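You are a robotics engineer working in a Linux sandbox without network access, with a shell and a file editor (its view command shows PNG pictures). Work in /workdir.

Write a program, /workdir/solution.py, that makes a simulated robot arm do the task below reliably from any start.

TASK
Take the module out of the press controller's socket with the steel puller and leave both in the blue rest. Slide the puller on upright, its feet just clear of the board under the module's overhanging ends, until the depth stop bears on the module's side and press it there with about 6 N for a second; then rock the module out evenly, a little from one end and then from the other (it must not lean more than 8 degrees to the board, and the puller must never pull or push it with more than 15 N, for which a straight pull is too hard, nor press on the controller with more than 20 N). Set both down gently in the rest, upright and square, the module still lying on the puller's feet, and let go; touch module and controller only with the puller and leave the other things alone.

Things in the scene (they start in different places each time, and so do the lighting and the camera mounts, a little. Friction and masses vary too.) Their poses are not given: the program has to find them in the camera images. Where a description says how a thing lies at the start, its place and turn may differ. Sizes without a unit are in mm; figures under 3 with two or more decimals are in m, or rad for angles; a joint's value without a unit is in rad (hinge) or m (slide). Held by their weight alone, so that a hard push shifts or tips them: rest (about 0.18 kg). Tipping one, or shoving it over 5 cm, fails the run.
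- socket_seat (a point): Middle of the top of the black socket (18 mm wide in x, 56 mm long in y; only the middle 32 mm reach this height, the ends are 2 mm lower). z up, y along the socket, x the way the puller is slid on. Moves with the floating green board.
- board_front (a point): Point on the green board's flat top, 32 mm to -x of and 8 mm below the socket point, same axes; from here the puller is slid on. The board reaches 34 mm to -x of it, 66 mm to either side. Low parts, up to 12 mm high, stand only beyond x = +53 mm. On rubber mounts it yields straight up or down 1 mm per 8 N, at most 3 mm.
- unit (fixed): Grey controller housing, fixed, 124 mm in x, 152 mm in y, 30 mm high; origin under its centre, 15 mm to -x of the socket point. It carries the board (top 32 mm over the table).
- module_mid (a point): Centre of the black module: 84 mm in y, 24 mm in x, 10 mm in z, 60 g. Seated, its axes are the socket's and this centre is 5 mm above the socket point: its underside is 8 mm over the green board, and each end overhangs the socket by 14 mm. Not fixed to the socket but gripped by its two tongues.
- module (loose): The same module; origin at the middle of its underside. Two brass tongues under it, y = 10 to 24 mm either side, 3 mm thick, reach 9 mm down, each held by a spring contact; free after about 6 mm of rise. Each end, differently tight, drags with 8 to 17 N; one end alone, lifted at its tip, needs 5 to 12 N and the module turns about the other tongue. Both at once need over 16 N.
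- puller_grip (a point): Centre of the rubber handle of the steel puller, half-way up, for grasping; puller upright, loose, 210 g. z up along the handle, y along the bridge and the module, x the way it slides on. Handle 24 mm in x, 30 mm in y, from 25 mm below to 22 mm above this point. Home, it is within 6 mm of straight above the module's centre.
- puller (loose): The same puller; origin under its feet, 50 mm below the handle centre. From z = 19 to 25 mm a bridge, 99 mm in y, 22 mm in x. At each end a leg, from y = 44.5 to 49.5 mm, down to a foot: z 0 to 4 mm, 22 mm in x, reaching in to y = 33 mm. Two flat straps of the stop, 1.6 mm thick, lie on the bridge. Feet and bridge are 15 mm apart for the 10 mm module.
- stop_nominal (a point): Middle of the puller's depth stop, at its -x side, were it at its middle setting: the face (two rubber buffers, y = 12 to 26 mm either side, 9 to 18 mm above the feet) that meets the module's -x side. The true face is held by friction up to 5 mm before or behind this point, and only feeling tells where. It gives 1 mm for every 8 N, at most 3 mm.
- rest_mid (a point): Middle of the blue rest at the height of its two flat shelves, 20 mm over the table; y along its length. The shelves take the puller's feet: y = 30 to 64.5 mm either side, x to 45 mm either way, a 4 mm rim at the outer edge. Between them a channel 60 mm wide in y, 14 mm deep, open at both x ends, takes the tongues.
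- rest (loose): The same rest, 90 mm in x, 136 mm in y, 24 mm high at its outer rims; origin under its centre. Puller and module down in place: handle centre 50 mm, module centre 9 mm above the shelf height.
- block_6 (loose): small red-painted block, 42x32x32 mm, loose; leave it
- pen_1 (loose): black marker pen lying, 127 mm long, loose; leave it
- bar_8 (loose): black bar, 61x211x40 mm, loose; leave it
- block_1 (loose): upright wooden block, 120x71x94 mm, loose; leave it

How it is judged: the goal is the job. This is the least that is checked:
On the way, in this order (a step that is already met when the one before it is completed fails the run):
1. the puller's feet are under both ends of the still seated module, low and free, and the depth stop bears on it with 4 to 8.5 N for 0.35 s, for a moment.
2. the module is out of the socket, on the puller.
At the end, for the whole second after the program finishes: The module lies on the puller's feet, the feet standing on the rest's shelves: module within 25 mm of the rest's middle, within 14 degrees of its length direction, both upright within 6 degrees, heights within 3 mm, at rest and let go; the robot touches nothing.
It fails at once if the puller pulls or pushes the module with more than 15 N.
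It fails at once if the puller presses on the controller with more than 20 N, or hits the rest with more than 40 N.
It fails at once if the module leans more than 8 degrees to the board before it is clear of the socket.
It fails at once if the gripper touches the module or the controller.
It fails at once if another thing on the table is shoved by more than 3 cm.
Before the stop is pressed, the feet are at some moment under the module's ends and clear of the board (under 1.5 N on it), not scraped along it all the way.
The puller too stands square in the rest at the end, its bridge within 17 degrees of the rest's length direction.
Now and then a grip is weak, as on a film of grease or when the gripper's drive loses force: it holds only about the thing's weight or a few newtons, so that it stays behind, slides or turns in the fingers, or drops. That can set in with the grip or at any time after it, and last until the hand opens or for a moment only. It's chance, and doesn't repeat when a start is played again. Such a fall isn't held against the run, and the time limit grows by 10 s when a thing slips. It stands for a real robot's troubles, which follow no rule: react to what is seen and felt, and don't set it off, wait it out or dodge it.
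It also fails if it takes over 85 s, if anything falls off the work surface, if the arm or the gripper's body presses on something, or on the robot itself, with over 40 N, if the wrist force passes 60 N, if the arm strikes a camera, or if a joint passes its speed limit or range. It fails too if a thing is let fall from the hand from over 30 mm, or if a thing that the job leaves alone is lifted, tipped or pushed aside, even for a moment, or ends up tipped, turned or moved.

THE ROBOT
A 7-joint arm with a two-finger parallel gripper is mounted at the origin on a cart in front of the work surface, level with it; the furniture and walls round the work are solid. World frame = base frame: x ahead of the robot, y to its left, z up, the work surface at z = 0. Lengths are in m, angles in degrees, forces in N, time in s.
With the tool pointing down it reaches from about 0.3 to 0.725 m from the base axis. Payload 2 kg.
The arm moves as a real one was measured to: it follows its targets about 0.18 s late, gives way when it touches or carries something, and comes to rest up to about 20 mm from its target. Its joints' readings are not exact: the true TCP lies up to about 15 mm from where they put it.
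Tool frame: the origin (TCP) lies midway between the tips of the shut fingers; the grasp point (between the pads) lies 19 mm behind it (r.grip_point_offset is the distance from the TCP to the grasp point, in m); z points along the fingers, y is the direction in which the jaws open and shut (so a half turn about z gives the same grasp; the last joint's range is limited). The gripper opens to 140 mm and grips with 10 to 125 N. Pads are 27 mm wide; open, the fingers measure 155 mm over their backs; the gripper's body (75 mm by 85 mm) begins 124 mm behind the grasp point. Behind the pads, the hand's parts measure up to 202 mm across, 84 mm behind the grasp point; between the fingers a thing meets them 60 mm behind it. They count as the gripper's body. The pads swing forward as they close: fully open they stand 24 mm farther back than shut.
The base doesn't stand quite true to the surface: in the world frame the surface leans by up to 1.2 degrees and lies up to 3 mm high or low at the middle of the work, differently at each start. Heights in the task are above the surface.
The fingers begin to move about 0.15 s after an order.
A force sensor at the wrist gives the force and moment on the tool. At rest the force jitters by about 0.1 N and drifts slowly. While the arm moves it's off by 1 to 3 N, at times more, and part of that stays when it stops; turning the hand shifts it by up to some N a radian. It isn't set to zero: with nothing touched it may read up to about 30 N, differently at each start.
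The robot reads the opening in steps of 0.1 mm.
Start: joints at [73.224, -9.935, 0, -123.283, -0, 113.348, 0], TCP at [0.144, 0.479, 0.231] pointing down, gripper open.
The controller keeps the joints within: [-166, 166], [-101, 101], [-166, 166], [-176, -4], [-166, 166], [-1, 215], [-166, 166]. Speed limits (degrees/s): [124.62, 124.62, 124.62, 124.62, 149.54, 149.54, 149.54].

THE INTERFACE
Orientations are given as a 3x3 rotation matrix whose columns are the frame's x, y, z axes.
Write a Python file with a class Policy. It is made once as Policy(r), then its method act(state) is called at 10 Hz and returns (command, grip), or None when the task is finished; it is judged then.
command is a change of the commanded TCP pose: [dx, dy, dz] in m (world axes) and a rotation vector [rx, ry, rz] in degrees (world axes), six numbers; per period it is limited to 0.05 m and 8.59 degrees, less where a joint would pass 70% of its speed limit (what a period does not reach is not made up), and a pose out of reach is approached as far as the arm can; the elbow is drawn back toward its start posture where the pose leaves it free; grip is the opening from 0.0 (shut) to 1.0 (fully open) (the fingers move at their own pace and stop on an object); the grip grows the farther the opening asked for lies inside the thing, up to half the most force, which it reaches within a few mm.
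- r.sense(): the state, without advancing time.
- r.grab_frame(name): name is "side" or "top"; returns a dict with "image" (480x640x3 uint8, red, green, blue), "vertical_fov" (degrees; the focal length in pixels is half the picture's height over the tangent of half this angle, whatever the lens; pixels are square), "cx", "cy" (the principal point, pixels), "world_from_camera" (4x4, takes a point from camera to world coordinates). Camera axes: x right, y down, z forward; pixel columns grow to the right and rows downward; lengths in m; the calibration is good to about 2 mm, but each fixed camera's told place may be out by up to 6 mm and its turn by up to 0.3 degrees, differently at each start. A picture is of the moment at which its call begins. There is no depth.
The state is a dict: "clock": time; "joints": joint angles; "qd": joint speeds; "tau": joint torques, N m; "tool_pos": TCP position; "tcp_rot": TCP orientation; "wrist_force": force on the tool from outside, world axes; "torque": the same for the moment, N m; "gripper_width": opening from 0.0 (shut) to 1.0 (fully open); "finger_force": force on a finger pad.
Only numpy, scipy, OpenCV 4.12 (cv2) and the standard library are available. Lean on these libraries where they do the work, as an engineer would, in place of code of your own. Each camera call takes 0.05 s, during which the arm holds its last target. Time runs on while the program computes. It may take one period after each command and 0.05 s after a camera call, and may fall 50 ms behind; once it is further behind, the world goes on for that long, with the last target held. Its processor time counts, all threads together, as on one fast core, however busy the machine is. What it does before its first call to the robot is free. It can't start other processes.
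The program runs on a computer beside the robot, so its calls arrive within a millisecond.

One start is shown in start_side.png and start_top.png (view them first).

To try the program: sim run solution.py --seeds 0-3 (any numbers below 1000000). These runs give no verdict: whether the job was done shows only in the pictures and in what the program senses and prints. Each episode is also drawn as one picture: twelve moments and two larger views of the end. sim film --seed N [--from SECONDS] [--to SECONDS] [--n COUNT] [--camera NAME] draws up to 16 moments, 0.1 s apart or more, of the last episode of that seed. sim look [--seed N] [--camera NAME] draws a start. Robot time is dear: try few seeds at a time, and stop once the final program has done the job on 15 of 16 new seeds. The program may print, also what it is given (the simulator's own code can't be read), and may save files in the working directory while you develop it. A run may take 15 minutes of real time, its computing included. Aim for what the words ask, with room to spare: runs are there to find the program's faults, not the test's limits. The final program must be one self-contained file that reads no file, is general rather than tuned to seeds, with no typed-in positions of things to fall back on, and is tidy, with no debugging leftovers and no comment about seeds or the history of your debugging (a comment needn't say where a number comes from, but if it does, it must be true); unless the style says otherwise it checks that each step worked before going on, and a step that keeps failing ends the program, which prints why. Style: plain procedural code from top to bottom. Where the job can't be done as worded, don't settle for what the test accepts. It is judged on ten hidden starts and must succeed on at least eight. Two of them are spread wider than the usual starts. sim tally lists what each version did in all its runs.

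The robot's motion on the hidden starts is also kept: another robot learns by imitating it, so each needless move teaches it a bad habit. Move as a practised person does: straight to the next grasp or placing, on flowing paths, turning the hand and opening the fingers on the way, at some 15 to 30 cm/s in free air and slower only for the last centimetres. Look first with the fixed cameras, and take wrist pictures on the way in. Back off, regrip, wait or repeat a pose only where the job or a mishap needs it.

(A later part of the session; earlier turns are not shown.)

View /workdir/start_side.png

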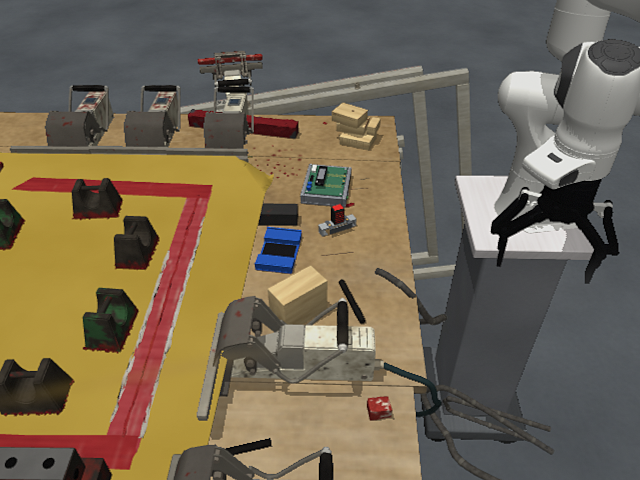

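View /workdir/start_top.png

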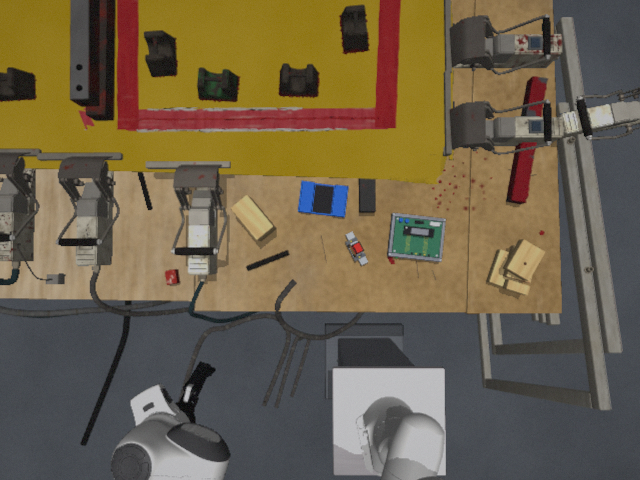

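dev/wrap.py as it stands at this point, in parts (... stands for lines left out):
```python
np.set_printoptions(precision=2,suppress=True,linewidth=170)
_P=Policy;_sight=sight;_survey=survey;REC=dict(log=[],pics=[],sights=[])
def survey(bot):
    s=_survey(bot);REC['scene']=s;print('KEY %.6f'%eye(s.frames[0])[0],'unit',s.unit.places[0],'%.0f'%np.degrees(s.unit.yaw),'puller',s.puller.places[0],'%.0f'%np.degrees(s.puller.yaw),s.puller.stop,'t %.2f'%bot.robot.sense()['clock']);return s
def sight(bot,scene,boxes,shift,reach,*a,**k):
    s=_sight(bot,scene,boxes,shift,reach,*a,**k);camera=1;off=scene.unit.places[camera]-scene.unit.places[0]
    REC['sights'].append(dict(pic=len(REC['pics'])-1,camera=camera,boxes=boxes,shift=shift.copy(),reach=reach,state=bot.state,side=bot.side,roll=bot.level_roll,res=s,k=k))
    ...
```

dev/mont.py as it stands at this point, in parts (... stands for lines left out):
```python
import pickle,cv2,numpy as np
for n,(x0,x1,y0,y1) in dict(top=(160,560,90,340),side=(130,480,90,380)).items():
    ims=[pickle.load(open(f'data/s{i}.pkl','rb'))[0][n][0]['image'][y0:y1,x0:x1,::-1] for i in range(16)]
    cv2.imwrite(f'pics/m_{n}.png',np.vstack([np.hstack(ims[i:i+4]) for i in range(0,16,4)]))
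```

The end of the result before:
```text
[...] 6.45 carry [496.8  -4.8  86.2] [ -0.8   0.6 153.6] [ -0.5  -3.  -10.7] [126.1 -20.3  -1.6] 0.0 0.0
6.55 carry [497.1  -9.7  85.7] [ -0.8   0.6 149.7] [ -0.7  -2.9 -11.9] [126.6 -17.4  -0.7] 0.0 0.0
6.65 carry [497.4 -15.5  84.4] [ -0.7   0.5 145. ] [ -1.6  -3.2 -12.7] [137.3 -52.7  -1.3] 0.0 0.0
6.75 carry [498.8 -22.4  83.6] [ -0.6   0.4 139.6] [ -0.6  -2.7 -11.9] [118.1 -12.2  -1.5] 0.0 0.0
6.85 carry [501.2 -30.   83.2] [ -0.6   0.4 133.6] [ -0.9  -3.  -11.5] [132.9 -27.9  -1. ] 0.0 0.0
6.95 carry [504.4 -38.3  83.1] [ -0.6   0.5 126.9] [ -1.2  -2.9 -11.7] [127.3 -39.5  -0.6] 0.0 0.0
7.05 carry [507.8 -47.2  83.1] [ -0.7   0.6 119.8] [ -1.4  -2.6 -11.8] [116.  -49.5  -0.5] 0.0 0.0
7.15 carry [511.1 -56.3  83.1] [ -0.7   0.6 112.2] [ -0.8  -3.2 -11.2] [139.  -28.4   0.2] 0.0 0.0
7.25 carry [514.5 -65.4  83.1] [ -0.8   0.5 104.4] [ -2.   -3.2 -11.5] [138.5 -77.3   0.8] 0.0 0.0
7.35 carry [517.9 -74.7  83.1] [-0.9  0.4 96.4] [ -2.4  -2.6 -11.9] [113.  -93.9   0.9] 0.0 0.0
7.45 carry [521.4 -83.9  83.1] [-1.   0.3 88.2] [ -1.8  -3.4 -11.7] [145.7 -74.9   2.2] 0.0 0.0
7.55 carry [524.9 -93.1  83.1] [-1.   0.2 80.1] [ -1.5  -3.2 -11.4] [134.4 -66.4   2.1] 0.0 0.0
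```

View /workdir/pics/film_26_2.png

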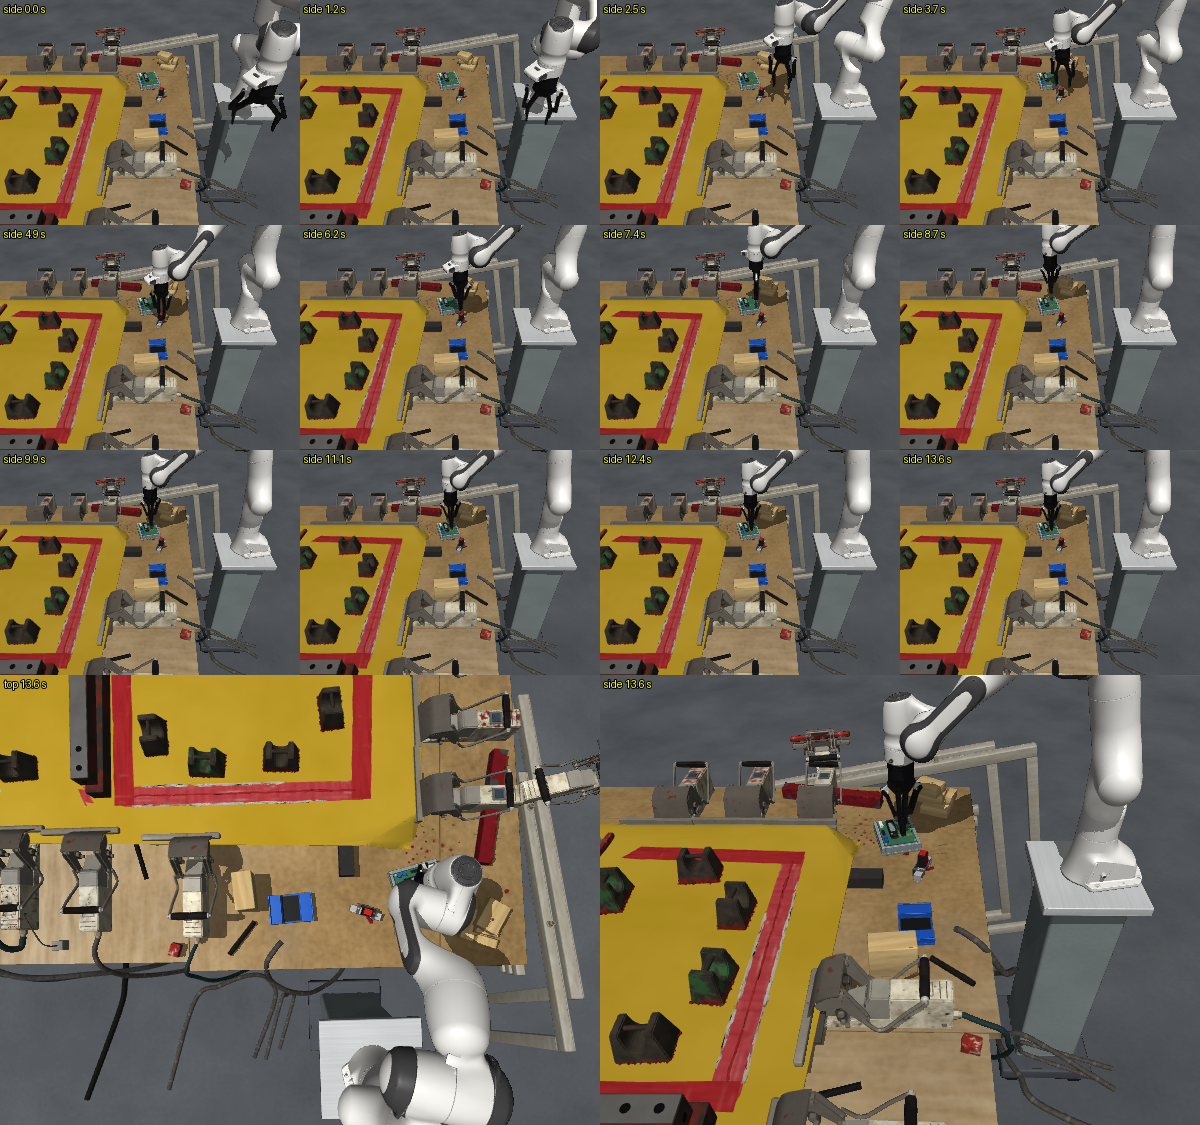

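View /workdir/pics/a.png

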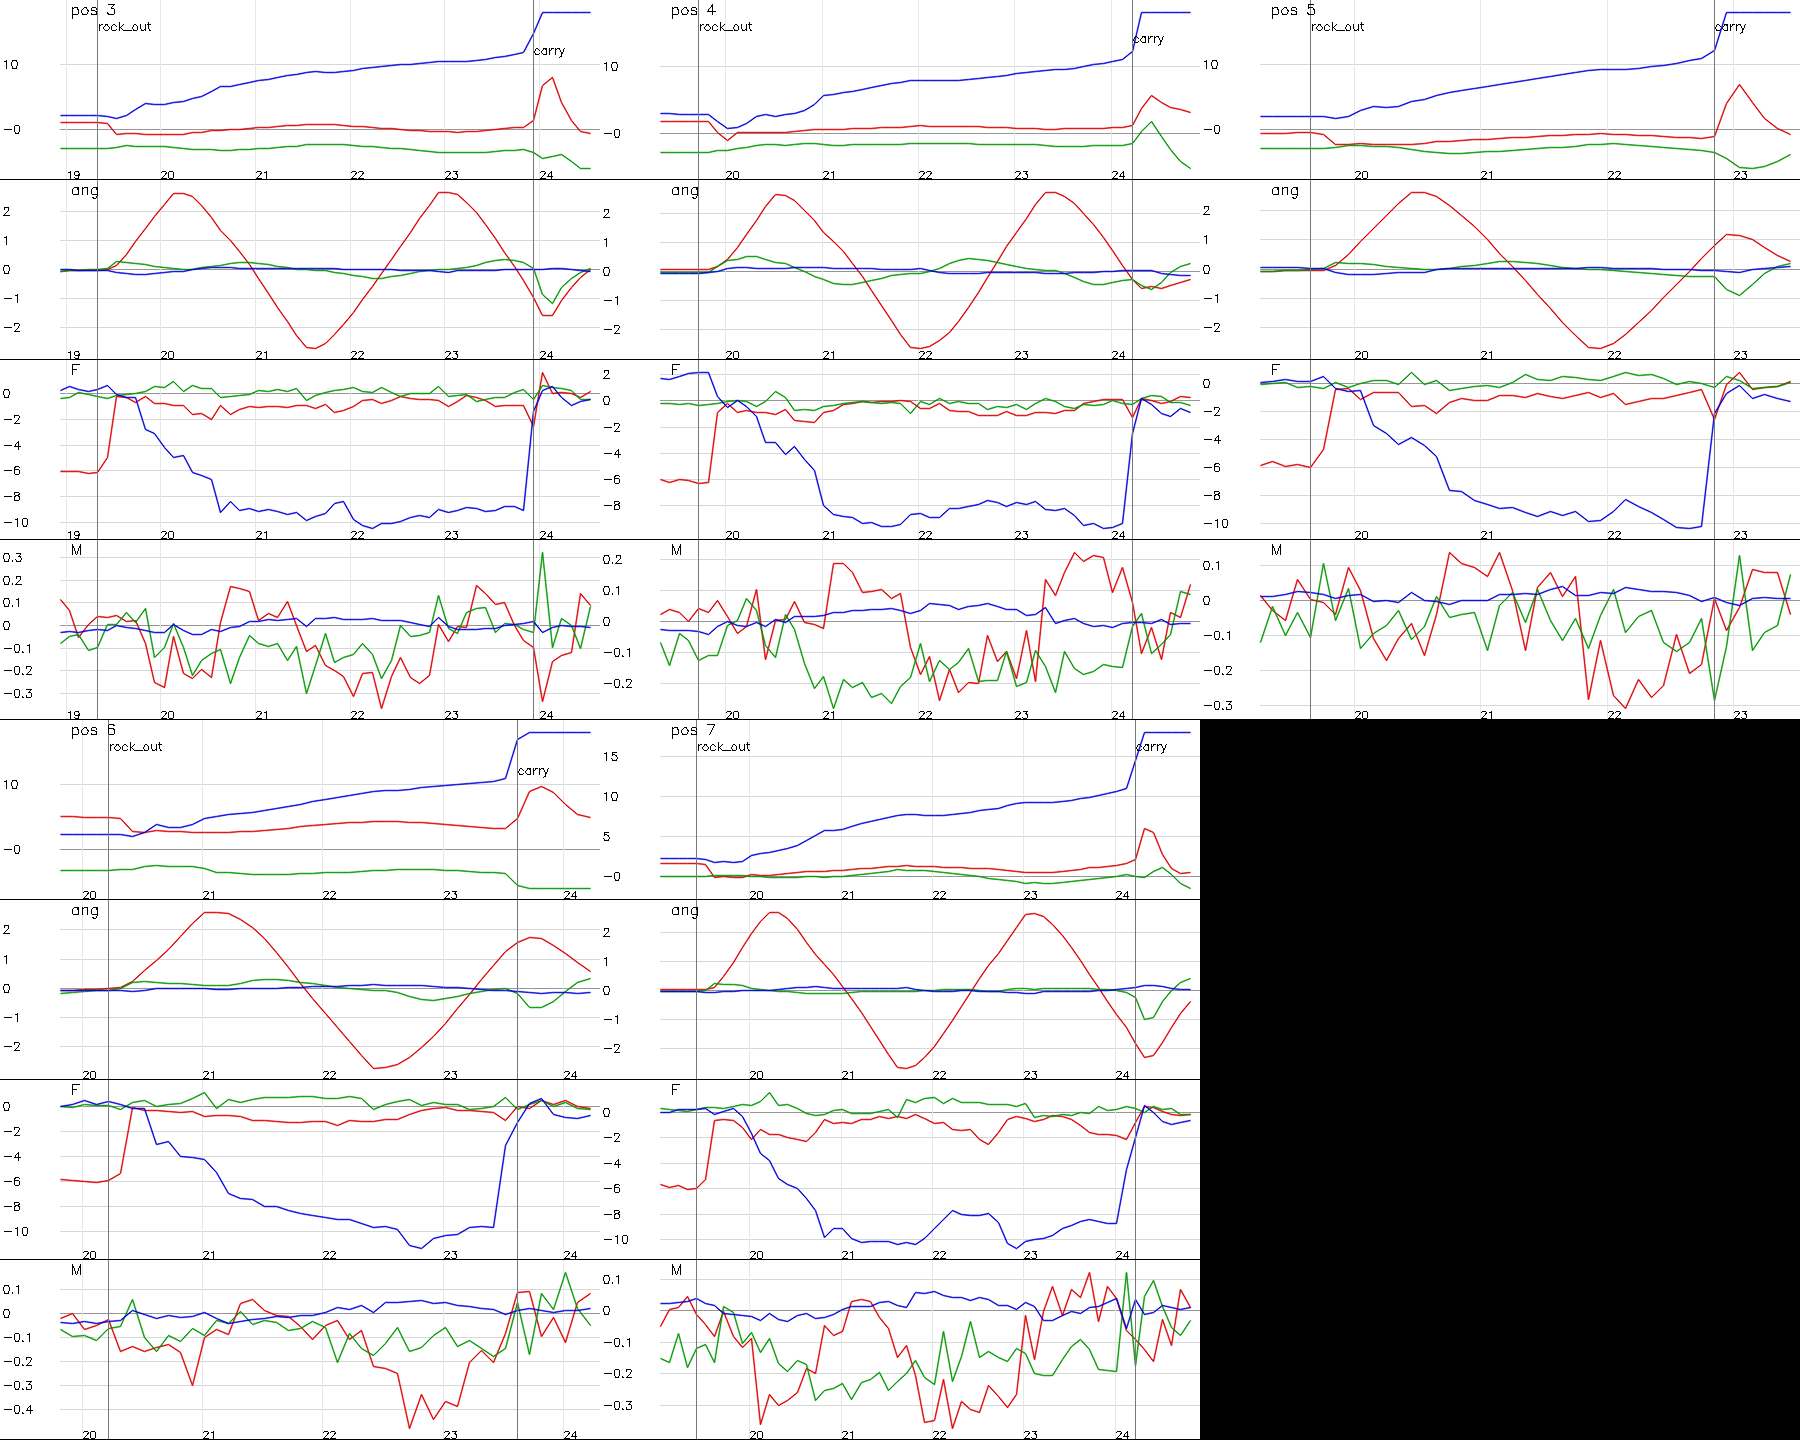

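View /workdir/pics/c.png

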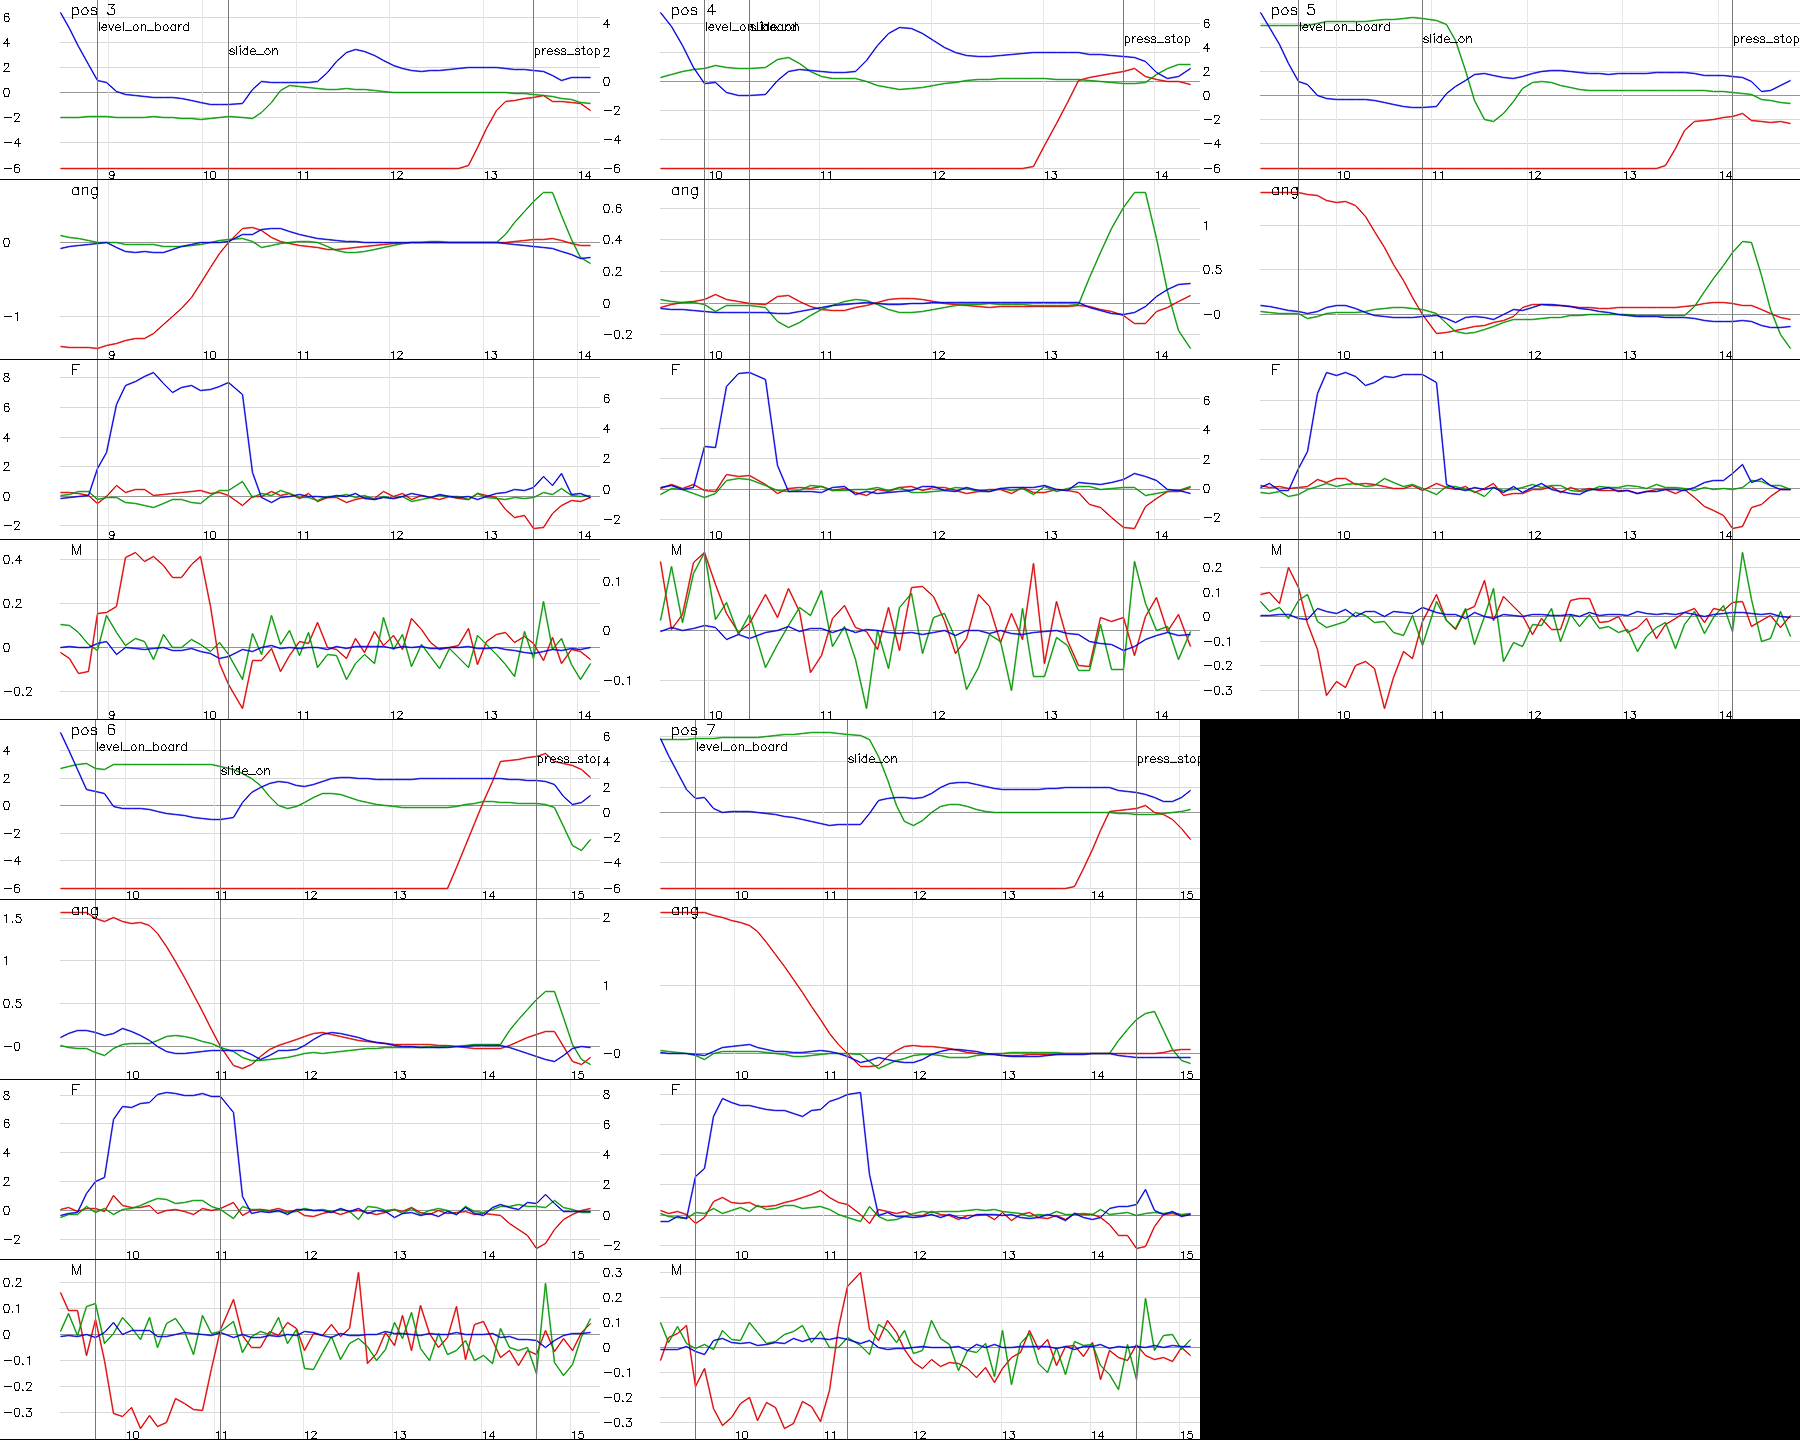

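```bash
cd /workdir; python3 - <<'E'
import sys;sys.path.insert(0,'/workdir/dev')
from ed import *
s=load()
s=rep(s,"OPEN, SHUT = 0.5, 0.0\n","OPEN, LOOSE, SHUT = 0.5, 0.38, 0.0\nFULL_OPENING = 140 * MM\n")
s=rep(s,'''    """A step keeps failing."""
''','''    """The job cannot go on."""


class Slipped(Exception):
    """The puller is no longer held as it should be."""
''')
s=rep(s,'MODULE_ON_FEET = [("black", (-12, 12), (-42, 42), (4, 14))]\n','')
s=rep(s,"CONTROLLER = [","EMPTY_CONTROLLER = [")
s=rep(s,'''(32, 40)), ("black", (3, 27), (-42, 42), (40, 50)),
''','''(32, 40))]
CONTROLLER = EMPTY_CONTROLLER + [
    ("black", (3, 27), (-42, 42), (40, 50)),
''')
s=rep(s,"SUBPIXELS = 6\n","SUBPIXELS = 6\nCONVINCING = 0.3    # evidence from which a model counts as seen\n")
s=rep(s,'''def fingers(gap''','''def puller_model(stop):
    return make_model(puller_body(stop) + puller_trim(stop))


def fingers(gap''')
s=s.replace("standing_puller(","puller_with_shadow(")
s=fn(s,'fingers','''
def fingers_model(gap, tips, slack=0):
    """The finger pads in the puller's axes, for the gap between them and the height of their tips (mm)."""
    across, along, height = np.array([0.5, 8]) + gap / 2, (-12.5 - slack, 12.5 + slack), (tips - slack, tips + 66)
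    return make_model([("finger", sorted(side * across), along, height) for side in (1, -1)])
''')
s=rep(s,"    empty = misfit(view.backdrop, 1.1)\n","""    border = np.concatenate([view.image[0], view.image[-1], view.image[:, 0], view.image[:, -1]])
    empty = misfit(np.median(border, axis=0) if view.backdrop is None else view.backdrop, 1.1)
""")
s=rep(s,"the share of it borne out there.","the evidence for it, -1 to 1.")
s=fn(s,'find_controller','''
def find_controller(top, side):
    """The controller's place and heading, and how far off the side camera has it from the top one."""
    patch = coloured_patch(top, (50, 60, 55), (90, 255, 255), BOARD_HEIGHT, (0.102, 0.132), 9)
    if patch is None:
        raise GiveUp("the controller is not to be seen")
    model, (place, yaw) = make_model(CONTROLLER), patch
    view = cut_out(top, model, place, heading(yaw))
    yaw = min((yaw, yaw + np.pi), key=lambda option: explain(view, model, place, heading(option)).cost)
    place, rotation = refine(view, model, place, heading(yaw))
    side_place, _ = search(cut_out(side, model, place, rotation, 13), model, place, rotation, 10)
    side_place, _ = refine(cut_out(side, model, side_place, rotation), model, side_place, rotation, rounds=20)
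    return SimpleNamespace(place=place, yaw=yaw_of(rotation), side_offset=side_place - place)
''')
s=rep(s,"The puller's place as each camera has it, its heading and the setting of its stop.","The puller's place, heading and stop setting. Only the stop tells its back from its front, so both are tried.")
s=rep(s,"places=places, yaw=yaw_of(rotation), stop=stop))","place=places[0], yaw=yaw_of(rotation), stop=stop,\n                                       side_offset=places[1] - places[0]))")
s=rep(s,"def spot_puller(top):","def spot_puller(top, height=0.0):")
s=rep(s,"unproject(top, (column, row), 72 * MM) * [1, 1, 0]","unproject(top, (column, row), height + 72 * MM) - 72 * MM * UP")
s=fn(s,'survey','''
def paint_out(frame, model, place, rotation):
    """The picture as it would be without the model's thing."""
    mask = np.zeros(frame["image"].shape[:2], np.uint8)
    pixels = project(frame, model.quads.reshape(-1, 3) @ rotation.T + place)
    cv2.fillConvexPoly(mask, cv2.convexHull(np.round(pixels).astype(np.int32)), 1)
    return dict(frame, image=cv2.inpaint(frame["image"], cv2.dilate(mask, np.ones((5, 5))), 3, cv2.INPAINT_TELEA))


def survey(robot):
    """Find everything. Places are as the top camera has them."""
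    top, side = robot.grab_frame("top"), robot.grab_frame("side")
    unit = find_controller(top, side)
    puller = find_puller(top, side, unit.side_offset)
    model, rotation = puller_model(puller.stop), heading(puller.yaw)
    return SimpleNamespace(unit=unit, rest=find_rest(top), puller=puller, lined_up=False, module_out=False,
                           top_backdrop=paint_out(top, model, puller.place, rotation),
                           side_backdrop=paint_out(side, model, puller.place + puller.side_offset, rotation))


def support_height(scene, place):
    for thing, half_size, height in ((scene.unit, (62, 76), BOARD_HEIGHT), (scene.rest, (45, 68), SHELF_HEIGHT)):
        if np.all(np.abs((place - thing.place) @ heading(thing.yaw))[:2] < np.multiply(half_size, MM)):
            return height
    return 0.0


def find_fallen_puller(robot, scene, last_yaw):
    """Update the puller's place and heading after a fall."""
    top, side = robot.grab_frame("top"), robot.grab_frame("side")
    puller, model = scene.puller, puller_model(scene.puller.stop)
    place, yaw = spot_puller(top, support_height(scene, spot_puller(top)[0]))
    rotation = heading(last_yaw + wrap(yaw - last_yaw, np.pi))
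    place, rotation = refine(cut_out(top, model, place, rotation, 4, scene.top_backdrop), model, place, rotation)
    side_place = place + scene.unit.side_offset
    view = cut_out(side, model, side_place, rotation, 6, scene.side_backdrop)
    side_place, evidence = search(view, model, side_place, rotation, 3)
    if evidence < CONVINCING:
        raise GiveUp("the puller fell and does not stand upright")
    puller.place, puller.yaw, puller.side_offset = place, yaw_of(rotation), side_place - place


def socket_is_empty(scene, side):
    """Whether the controller in this side picture looks more like one without the module."""
    place, rotation = scene.unit.place + scene.unit.side_offset, heading(scene.unit.yaw)
    empty, full = make_model(EMPTY_CONTROLLER), make_model(CONTROLLER)
    view = cut_out(side, full, place, rotation)
    return explain(view, empty, place, rotation).cost < explain(view, full, place, rotation).cost
''')
s=fn(s,'make_bot','''
def make_bot(robot):
    links = link_frames(START_JOINTS)
    start = on_tool_axis(links, TCP_REACH), links[-1, :3, :3]
    return SimpleNamespace(
        robot=robot, state=robot.sense(), grip=OPEN,
        goal=None, legs=[], targets=[],             # the planned path and the last poses along it
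        aim=start, commanded=start,                 # tool frames without and with the springs' stretch
        trim=np.zeros(6), sliding=np.zeros(7), stretch=np.zeros(7),
        readings=[], zero=np.zeros(6), load=0.0,    # wrist sensor, and the weight carried
        side=1,                                     # which way round the hand takes the handle
        level_roll=0.0,                             # the roll at which both feet stand
        shift=np.zeros(3),                          # from the joint readings to the top camera's world
        grasp_shift=np.zeros(3),                    # the same, as it was for the empty hand
        stand=None)                                 # the pose in which the puller last had something under it
''')
s=fn(s,'travel_time','''
def travel_time(start, end):
    turning = end[5] - start[5]
    swinging = np.arctan2(end[1], end[0]) - np.arctan2(start[1], start[0])
    return max(0.7, 0.4 + np.linalg.norm(end[:3] - start[:3]) / 0.24,
               max(abs(turning), abs(turning - swinging)) / np.radians(56))
''')
s=rep(s,"np.linalg.norm(step[3:]) / np.radians(8.5))","np.linalg.norm(step[3:]) / np.radians(8.5),\n                np.max(np.abs(inverse @ step) / JOINT_STEP_LIMIT))")
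s=rep(s,"    joint_step = np.linalg.pinv(at_tool) @","    inverse = np.linalg.pinv(at_tool)\n    joint_step = inverse @")
s=rep(s,"WRIST_RANGE =","JOINT_STEP_LIMIT = np.radians([8, 8, 8, 8, 9.6, 9.6, 9.6])\nWRIST_RANGE =")
s=rep(s,'''    bot.readings = bot.readings[-3:] + [np.r_[bot.state["wrist_force"], moment]]
''','''    bot.readings = bot.readings[-7:] + [np.r_[bot.state["wrist_force"], moment]]
    if bot.load and not handle_in_hand(bot):
        raise Slipped("the puller left the fingers")


def handle_in_hand(bot):
    return 18 * MM < bot.state["gripper_width"] * FULL_OPENING < 28 * MM


def grip_is_firm(bot):
    return handle_in_hand(bot) and bot.state["finger_force"] > 35
''')
s=fn(s,'follow','''
def follow(bot):
    while bot.legs:
        yield from tick(bot)
''')
s=fn(s,'zero_force','''
def creep(bot, x=0.0, z=0.0):
    bot.goal = shifted(bot.goal, x=x, z=z)
    yield from tick(bot)
''')
s=s[:s.index("# ---------------------------------------------------------------- seeing the hand")]+'''# ---------------------------------------------------------------- seeing the hand
# The arm hides the hand from the top camera. The side camera leaves the distance along its line of sight open.

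def sight(bot, scene, model, offset, reach, pose=None, hidden=None):
    """Look from the side for a model near a pose (the hand's, if none is given) and return the shift seen."""
    bot.state = bot.robot.sense()
    frame = bot.robot.grab_frame("side")
    pose = pose_now(bot) if pose is None else pose
    place, rotation = pose[:3] + bot.shift + offset, axes(pose - [0, 0, 0, bot.level_roll, 0, 0])
    view = cut_out(frame, model, place, rotation, reach + 3, scene.side_backdrop)
    place, evidence = search(view, model, place, rotation, reach)
    view = cut_out(frame, model, place, rotation, 3, scene.side_backdrop)
    if hidden:
        view.visible *= draw(view, hidden, place, rotation)[..., 0] > 0.9
    place, _ = refine(view, model, place, rotation, turning=False)
    return SimpleNamespace(shift=place - offset - pose[:3], evidence=evidence, ray=place - eye(frame), frame=frame)


def sight_held_puller(bot, scene, reach):
    return sight(bot, scene, puller_model(scene.puller.stop), scene.unit.side_offset, reach,
                 hidden=fingers_model(22, GRASP_HEIGHT / MM, slack=5))


def puller_stands(bot, scene):
    """Whether the puller is seen where it last had something under it."""
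    seen = sight(bot, scene, puller_model(scene.puller.stop), scene.puller.side_offset, 2, pose=bot.stand)
    return seen.evidence > CONVINCING


def sag_seen(bot, seen):
    """How much lower the thing is than expected, if it has not moved sideways."""
    return bot.shift[2] - likeliest_shift(bot, seen, np.inf)[2]


def likeliest_shift(bot, seen, height_doubt):
    """The shift on the line of sight nearest to the one expected, whose x and y are good to about 7 mm."""
    weighted = seen.ray / np.square([7 * MM, 7 * MM, height_doubt])
    return seen.shift + seen.ray * (weighted @ (bot.shift - seen.shift)) / (weighted @ seen.ray)


def correct_for_landing(bot, scene):
    """Update the shift from a look at the carried puller, which may have slid down in the fingers."""
    seen = sight_held_puller(bot, scene, 10)
    if seen.evidence > CONVINCING:
        bot.shift = likeliest_shift(bot, seen, 30 * MM if sag_seen(bot, seen) > 9 * MM else 6 * MM)
    return seen


# ---------------------------------------------------------------- the steps of the job

def wrist_angle(place, yaw, side):
    return np.arctan2(place[1], place[0]) - yaw - side * np.pi / 2


def reachable_yaw(place, yaw, side):
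    """The same heading, wound so that the last joint is nearest the middle of its range."""
    angle = wrist_angle(place, yaw, side)
    return yaw + angle - wrap(angle)


def choose_side(bot, scene):
    """Of the two ways round to take the handle, the one within the wrist's range that turns the hand least."""
    def effort(side):
        angles = [wrap(wrist_angle(thing.place, thing.yaw, side)) for thing in (scene.puller, scene.unit)]
        travel = np.abs(np.diff([np.radians(bot.state["joints"][6]), *angles])).sum()
        return travel + 100 * max(0, np.abs(angles).max() - WRIST_RANGE)

    bot.side = min((1, -1), key=effort)
    restart_from(bot, pose_now(bot))


def upright_at(bot, place, yaw):
    """The pose that puts the puller at a place in the top camera's world."""
    return np.r_[place - bot.shift, bot.level_roll, 0, reachable_yaw(place, yaw, bot.side)]


def home_pose(bot, scene):
    """The puller standing on the board, centred under the module."""
    return shifted(upright_at(bot, scene.unit.place, scene.unit.yaw), x=SOCKET_AHEAD, z=BOARD_HEIGHT)


def from_home(bot, scene):
    """Where the puller is, from its home pose and in the socket's axes."""
    return (pose_now(bot) - home_pose(bot, scene))[:3] @ heading(scene.unit.yaw)


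def reach_for_puller(bot, scene):
    """Bring the open hand over the handle and see where the fingers really are."""
    choose_side(bot, scene)
    puller = scene.puller
    above = shifted(upright_at(bot, puller.place, puller.yaw), z=60 * MM)
    seconds = travel_time(bot.goal, above)
    plan(bot, shifted(above, z=60 * MM), seconds)
    plan(bot, above, 1.1, after=max(seconds - 0.9, 0))
    yield from follow(bot)
    model = fingers_model(OPEN * FULL_OPENING / MM, GRASP_HEIGHT / MM + 6)
    seen = sight(bot, scene, model, puller.side_offset, 12)
    if seen.evidence < 0:
        raise GiveUp("the fingers are not to be seen over the puller")
    bot.grasp_shift = likeliest_shift(bot, seen, 5 * MM)
    bot.shift = bot.grasp_shift.copy()
    bot.stand = upright_at(bot, puller.place, puller.yaw)


def grasp_handle(bot, scene):
    """Lower the open hand round the handle of the standing puller and close it."""
    plan(bot, np.r_[bot.stand[:2], bot.goal[2], bot.stand[3:]], 0.4)
    plan(bot, bot.stand, 0.9)
    yield from follow(bot)
    bot.grip = SHUT
    yield from tick(bot)
    bot.zero = np.mean(bot.readings[-3:], axis=0) - np.r_[PULLER_WEIGHT * UP, 0, 0, 0]
    for _ in range(10):
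        was_firm = grip_is_firm(bot)
        yield from tick(bot, soft=(1, 1, 1))
        if was_firm and grip_is_firm(bot):
            bot.load = PULLER_WEIGHT + MODULE_WEIGHT * scene.module_out
            return
    raise Slipped("the fingers got no firm hold of the handle")


def carry(bot, pose):
    """Up, across and down to the pose in one sweep."""
    nearby = np.linalg.norm((pose - bot.goal)[:2]) < 15 * MM
    height = max(pose[2] if nearby else TRAVEL_HEIGHT - bot.shift[2], bot.goal[2])
    seconds = travel_time(bot.goal, pose)
    plan(bot, np.r_[bot.goal[:2], height, bot.goal[3:]], 0.8)
    plan(bot, np.r_[pose[:2], height, pose[3:]], seconds, after=0.5)
    plan(bot, pose, 0.8, after=seconds)
    yield from follow(bot)


def touch_down(bot):
    """Lower the puller slowly until its feet bear on something."""
    for period in range(28):
        yield from creep(bot, z=-1.4 * MM)
        bot.zero = np.mean(bot.readings[-7:-2], axis=0)
        sunk = bot.targets[-4][2] - pose_now(bot)[2]
        held_back = period > 8 and sunk < -7 * MM
        if held_back or (period > 2 and felt(bot)[0][2] > 1.3):
            restart_from(bot, np.r_[bot.goal[:2], pose_now(bot)[2], bot.goal[3:]])
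            return
    raise GiveUp("the puller's feet found nothing to stand on")


def level_on_board(bot):
    """Press lightly and roll until both feet bear. That tells the board's height and lean."""
    touched = bot.goal.copy()
    push, low_side, levers = 7.5, 0, []
    for _ in range(40):
        yield from tick(bot, push=(0, 0, -push), soft=(1, 1, 1))
        pose, (force, moment) = pose_now(bot), felt(bot)
        if not grip_is_firm(bot) or touched[2] - pose[2] > 3 * MM + 50 * MM * abs(pose[3] - touched[3]):
            raise Slipped("the grip gave way on the board")
        push = np.clip(push + 0.1 * (8 - force[2]), 3, 12)
        if force[2] > 4.5:
            levers.append(moment[0] / force[2])
        if len(levers) >= 3:
            lever = np.mean(levers[-3:])
            low_side = low_side or np.sign(lever)
            if lever * low_side < 15 * MM:
                bot.level_roll, bot.shift[2] = pose[3], BOARD_HEIGHT - force[2] / BOARD_STIFFNESS - pose[2]
                restart_from(bot, np.r_[pose[:4], bot.goal[4:]])
                return
            bot.goal[3] += low_side * np.radians(0.2)
    raise Slipped("the puller hangs askew in the fingers")


def line_up(bot, scene):
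    """Stand the puller on the board before the module and measure how it lies to it."""
    yield from carry(bot, shifted(home_pose(bot, scene), x=-RUN_UP - 4 * MM, z=24 * MM))
    correct_for_landing(bot, scene)
    plan(bot, shifted(home_pose(bot, scene), x=-RUN_UP, z=18 * MM), 0.5)
    yield from touch_down(bot)
    bot.stand = np.r_[bot.goal[:2], BOARD_HEIGHT - bot.grasp_shift[2], bot.goal[3:]]
    yield from level_on_board(bot)
    if bot.goal[2] - bot.stand[2] > 12 * MM:
        raise Slipped("the puller has slid down in the fingers")
    seen = sight_held_puller(bot, scene, 6)
    if seen.evidence < CONVINCING:
        raise Slipped("the puller is not seen standing on the board")
    bot.shift = likeliest_shift(bot, seen, 0.1 * MM) + heading(scene.unit.yaw)[:, 1] * SIGHT_BIAS
    scene.lined_up = True


def slide_to_contact(bot, scene):
    """Slide forward, the feet off the board, until something stops the puller. Returns its x from home."""
    depth, raised, scraping = from_home(bot, scene)[0], 0.0, 0
    for _ in range(40):
        yield from creep(bot, x=1.5 * MM)
        before, depth, force = depth, from_home(bot, scene)[0], felt(bot)[0]
        bot.stand = shifted(home_pose(bot, scene), x=depth)
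        scraping = scraping + 1 if force[2] > 1.2 else 0
        if not grip_is_firm(bot) or scraping > 9:
            raise Slipped("the grip gave way while sliding on")
        if scraping > 1 and raised < 1.4 * MM:
            raised += 0.5 * MM
            bot.goal[2] += 0.5 * MM
            bot.shift[2] -= 0.5 * MM
        if force[0] < -3.5 or (force[0] < -1.1 and depth - before < 0.6 * MM):
            restart_from(bot, shifted(bot.stand, z=FOOT_CLEARANCE))
            return depth
        if depth > 12 * MM:
            break
    raise GiveUp("the depth stop did not meet the module")


def slide_on(bot, scene):
    """Slide the feet under the module; if a leg catches on its end, step aside and try again."""
    for _ in range(5):
        depth = from_home(bot, scene)[0]
        start = depth - 5 * MM if depth > -RUN_UP + 5 * MM else depth
        plan(bot, shifted(home_pose(bot, scene), x=start, z=FOOT_CLEARANCE), 0.5)
        yield from dwell(bot, 6)
        if (yield from slide_to_contact(bot, scene)) > -9 * MM:
            return
        bot.shift -= heading(scene.unit.yaw)[:, 1] * np.sign(felt(bot)[1][2]) * 2.5 * MM
    raise GiveUp("the puller keeps catching on the module")


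def press_stop(bot):
    """Bear on the module's side with the stop for a second."""
    push, held = STOP_FORCE - 0.5, 0
    for period in range(50):
        yield from tick(bot, push=(push, 0, 0), soft=(1, 1, 0))
        if not grip_is_firm(bot):
            raise Slipped("the grip gave way at the stop")
        shortfall = STOP_FORCE + felt(bot)[0][0]
        if period > 2:
            push = np.clip(push + 0.25 * shortfall, 1, 11)
        held = held + 1 if abs(shortfall) < 1.2 else 0
        if held > 10:
            return
    raise GiveUp("the stop could not be pressed steadily")


def rock(bot, scene):
    """Pull steadily, too lightly to draw both tongues, and roll from end to end until the hand comes up."""
    side, swings, push = 1, 0, 1.5
    for period in range(200):
        effort = np.clip((swings - 3) / 4, 0, 1)
        if period > 2:
            bot.goal[3] += side * np.radians(0.45)
        if side * (bot.goal[3] - bot.level_roll) > np.radians(3 + effort):
            side, swings = -side, swings + 1
        bot.goal[2] += np.clip(pose_now(bot)[2] - bot.goal[2], 0, 0.5 * MM)
        yield from tick(bot, push=(0, 0, push), soft=(1, 1, 1))
        pull, rise = -felt(bot)[0][2], from_home(bot, scene)[2] - 2 * FOOT_CLEARANCE
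        if rise > 13 * MM or (rise > 4 * MM and pull < 4) or not grip_is_firm(bot):
            return
        wanted = PULL_FORCE + 2.5 * effort
        push = np.clip(push + np.clip(0.2 * (wanted - pull), -1, 1), 0, wanted + 1)
    raise GiveUp("the module would not come out")


def rock_out(bot, scene):
    """Rock the module out and see that the puller has come up with the hand."""
    yield from rock(bot, scene)
    free = -felt(bot)[0][2] < 4 and grip_is_firm(bot)
    pose = np.r_[bot.goal[:2], pose_now(bot)[2:4], bot.goal[4:]]
    restart_from(bot, shifted(pose, z=12 * MM * free))
    plan(bot, np.r_[bot.goal[:3], bot.level_roll, bot.goal[4:]], 0.4)
    yield from dwell(bot, 2)
    seen = sight_held_puller(bot, scene, 10)
    height = from_home(bot, scene)[2] - sag_seen(bot, seen)
    if height < 15 * MM or -felt(bot)[0][2] > 4:
        raise Slipped("the grip gave way while rocking")
    scene.module_out = True
    bot.load += MODULE_WEIGHT


def let_go(bot, opening):
    bot.load, bot.grip = 0.0, opening
    for _ in range(15):
        yield from tick(bot, soft=(1, 1, 1))
        if bot.state["gripper_width"] > opening - 0.1:
            return
    raise GiveUp("the hand does not open")


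def set_down(bot, scene):
    """Stand the puller in the rest, let go and lift the hand away."""
    rest = scene.rest
    yaws = [reachable_yaw(rest.place, rest.yaw + half_turn, bot.side) for half_turn in (0, np.pi)]
    yaw = min((yaw for yaw in yaws if abs(wrist_angle(rest.place, yaw, bot.side)) < WRIST_RANGE),
              key=lambda yaw: abs(yaw - bot.goal[5]))
    yield from carry(bot, shifted(upright_at(bot, rest.place, yaw), z=SHELF_HEIGHT + 22 * MM))
    correct_for_landing(bot, scene)
    plan(bot, shifted(upright_at(bot, rest.place, yaw), z=SHELF_HEIGHT + 16 * MM), 0.5)
    yield from touch_down(bot)
    bot.stand, bot.load = bot.goal.copy(), 0.0
    for _ in range(3):
        yield from tick(bot, push=(0, 0, -1), soft=(1, 1, 1))
    yield from let_go(bot, LOOSE)
    plan(bot, shifted(bot.goal, z=80 * MM), 0.8)
    yield from follow(bot)
    if not puller_stands(bot, scene):
        raise GiveUp("the puller is not seen standing in the rest")


def recover(bot, scene):
    """Open the hand and bring it over the puller, wherever that has got to."""
    in_hand, pose = handle_in_hand(bot), pose_now(bot)
    over_stand = np.linalg.norm((pose - bot.stand)[:2]) < 20 * MM
    restart_from(bot, pose if over_stand else bot.targets[-1])
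    if not scene.lined_up:
        bot.shift, bot.level_roll = bot.grasp_shift.copy(), 0.0
    bot.load = 0.0
    if in_hand:
        yield from dwell(bot, 2)    # for the push to die away
        yield from let_go(bot, LOOSE)
        return
    yield from let_go(bot, OPEN)
    if over_stand and puller_stands(bot, scene):
        return
    bearing = np.arctan2(pose[1], pose[0]) - 0.3
    out_of_view = np.array([0.33 * np.cos(bearing), 0.33 * np.sin(bearing), 0.14, 0, 0, bot.goal[5] - 0.3])
    plan(bot, np.r_[bot.goal[:2], out_of_view[2], bot.goal[3:]], 0.7)
    plan(bot, out_of_view, travel_time(bot.goal, out_of_view), after=0.3)
    yield from follow(bot)
    find_fallen_puller(bot.robot, scene, pose[5])
    bot.shift, bot.level_roll, scene.lined_up = bot.grasp_shift.copy(), 0.0, False
    yield from reach_for_puller(bot, scene)


def do_job(bot):
    scene = survey(bot.robot)
    yield from reach_for_puller(bot, scene)
    for _ in range(5):
        try:
            yield from grasp_handle(bot, scene)
            if not scene.module_out:
                if not scene.lined_up:
                    yield from line_up(bot, scene)
                yield from slide_on(bot, scene)
                yield from press_stop(bot)
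                yield from rock_out(bot, scene)
            yield from set_down(bot, scene)
            return
        except Slipped as mishap:
            print("Gripping again:", mishap)
        yield from recover(bot, scene)
    raise GiveUp("the puller keeps slipping")


class Policy:
    def __init__(self, r):
        self.bot = make_bot(r)
        self.steps = do_job(self.bot)

    def act(self, state):
        self.bot.state = state
        try:
            return next(self.steps, None)
        except GiveUp as reason:
            print("Giving up:", reason)
            return None
'''
s=rep(s,"MODULE_WEIGHT = 0.59\n","""MODULE_WEIGHT = 0.59
BOARD_STIFFNESS = 8 / MM
STOP_FORCE = 6.0
PULL_FORCE = 9.5
SIGHT_BIAS = 0.8 * MM       # of the puller's place as seen from the side, against its legs' touch on the module
""")
save(s)
w=open('/workdir/dev/wrap.py').read()
a=w.index("def sight(");b=w.index("class Rob")
w=w[:a]+'''def sight(bot,scene,model,offset,reach,**k):
    s=_sight(bot,scene,model,offset,reach,**k)
    REC['sights'].append(dict(pic=len(REC['pics'])-1,model=model,offset=offset,shift=bot.shift.copy(),reach=reach,state=bot.state,side=bot.side,roll=bot.level_roll,res=s,k=k))
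    if VERB: print(' see t%.1f'%(bot.state['clock']),s.shift*1e3,'d',(s.shift-bot.shift)[:2]*1e3,'ev %.2f'%(s.evidence),'h %.1f'%((from_home(bot,scene)[2]-sag_seen(bot,s))*1e3))
    return s
_stc=slide_to_contact
def slide_to_contact(bot,scene):
    d=yield from _stc(bot,scene);print(' contact %.1f (expected %d)'%(d*1e3,-12-scene.puller.stop),*felt(bot));return d
'''+w[b:]
w=w.replace(".places[0]",".place")
open('/workdir/dev/wrap.py','w').write(w)
E
cat > dev/t5.py <<'E'
import sys,pickle,time;sys.path[:0]=['dev','.']
from solution import *
np.set_printoptions(precision=1,suppress=True,linewidth=170)
for i in range(16):
    fr=pickle.load(open(f'data/s{i}.pkl','rb'))[0];t=time.time()
    s=survey(SimpleNamespace(grab_frame=lambda n:fr[n][0]));print(i,s.unit.side_offset*1e3,s.puller.side_offset*1e3,round(np.degrees(s.puller.yaw)),s.puller.stop,socket_is_empty(s,fr['side'][1]),round(time.time()-t,2),end=' ')
    if i<8: print(socket_is_empty(s,pickle.load(open(f'data/run{i}.pkl','rb'))['pics'][-1][1]),end='')
    print()
E
OMP_NUM_THREADS=1 python3 dev/t5.py
```

```text
0 [-5.5 14.4 -0. ] [-5.1 11.7 -0. ] 132 -17 False 0.46 True
1 [ 2.  -9.6 -0. ] [  1.8 -11.1  -0. ] 99 -11 False 0.43 True
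2 [ 3.6 22.4  0. ] [ 3.9 17.8  0. ] 160 -13 False 0.43 False
3 [-0.8  0.2  0. ] [-1.1  4.5  0. ] 51 -11 False 0.37 True
4 [7.  0.3 0. ] [ 8.8 -2.   0. ] 83 -11 False 0.37 True
5 [ 3.4  9.4 -0. ] [ 2.6  6.3 -0. ] -77 -9 False 0.39 True
6 [-2.9  5.9  0. ] [-1.4  5.4  0. ] -74 -15 False 0.32 False
7 [-0.9  5.4 -0. ] [-0.7  4.9 -0. ] -115 -11 False 0.31 True
8 [ -1.7 -13.3   0. ] [ -2.3 -13.7   0. ] 163 -7 False 0.3 
9 [-2.8 13.7  0. ] [-3.3 13.3  0. ] 37 -9 False 0.33 
10 [1.1 9.8 0. ] [-0.3  5.5  0. ] -180 -9 False 0.29 
11 [18.5 -1.6  0. ] [17.9 -1.   0. ] 116 -9 False 0.36 
12 [ 3.4 -8.2  0. ] [ 2.5 -5.3  0. ] -140 -9 False 0.35 
13 [-7.6 -1.7 -0. ] [-7.6 -3.  -0. ] -135 -7 False 0.34 
14 [ 6.7 -6.8  0. ] [ 7.6 -4.2  0. ] -157 -13 False 0.32 
15 [-3.3  6.4 -0. ] [-3.4 10.1 -0. ] 166 -9 False 0.34
```

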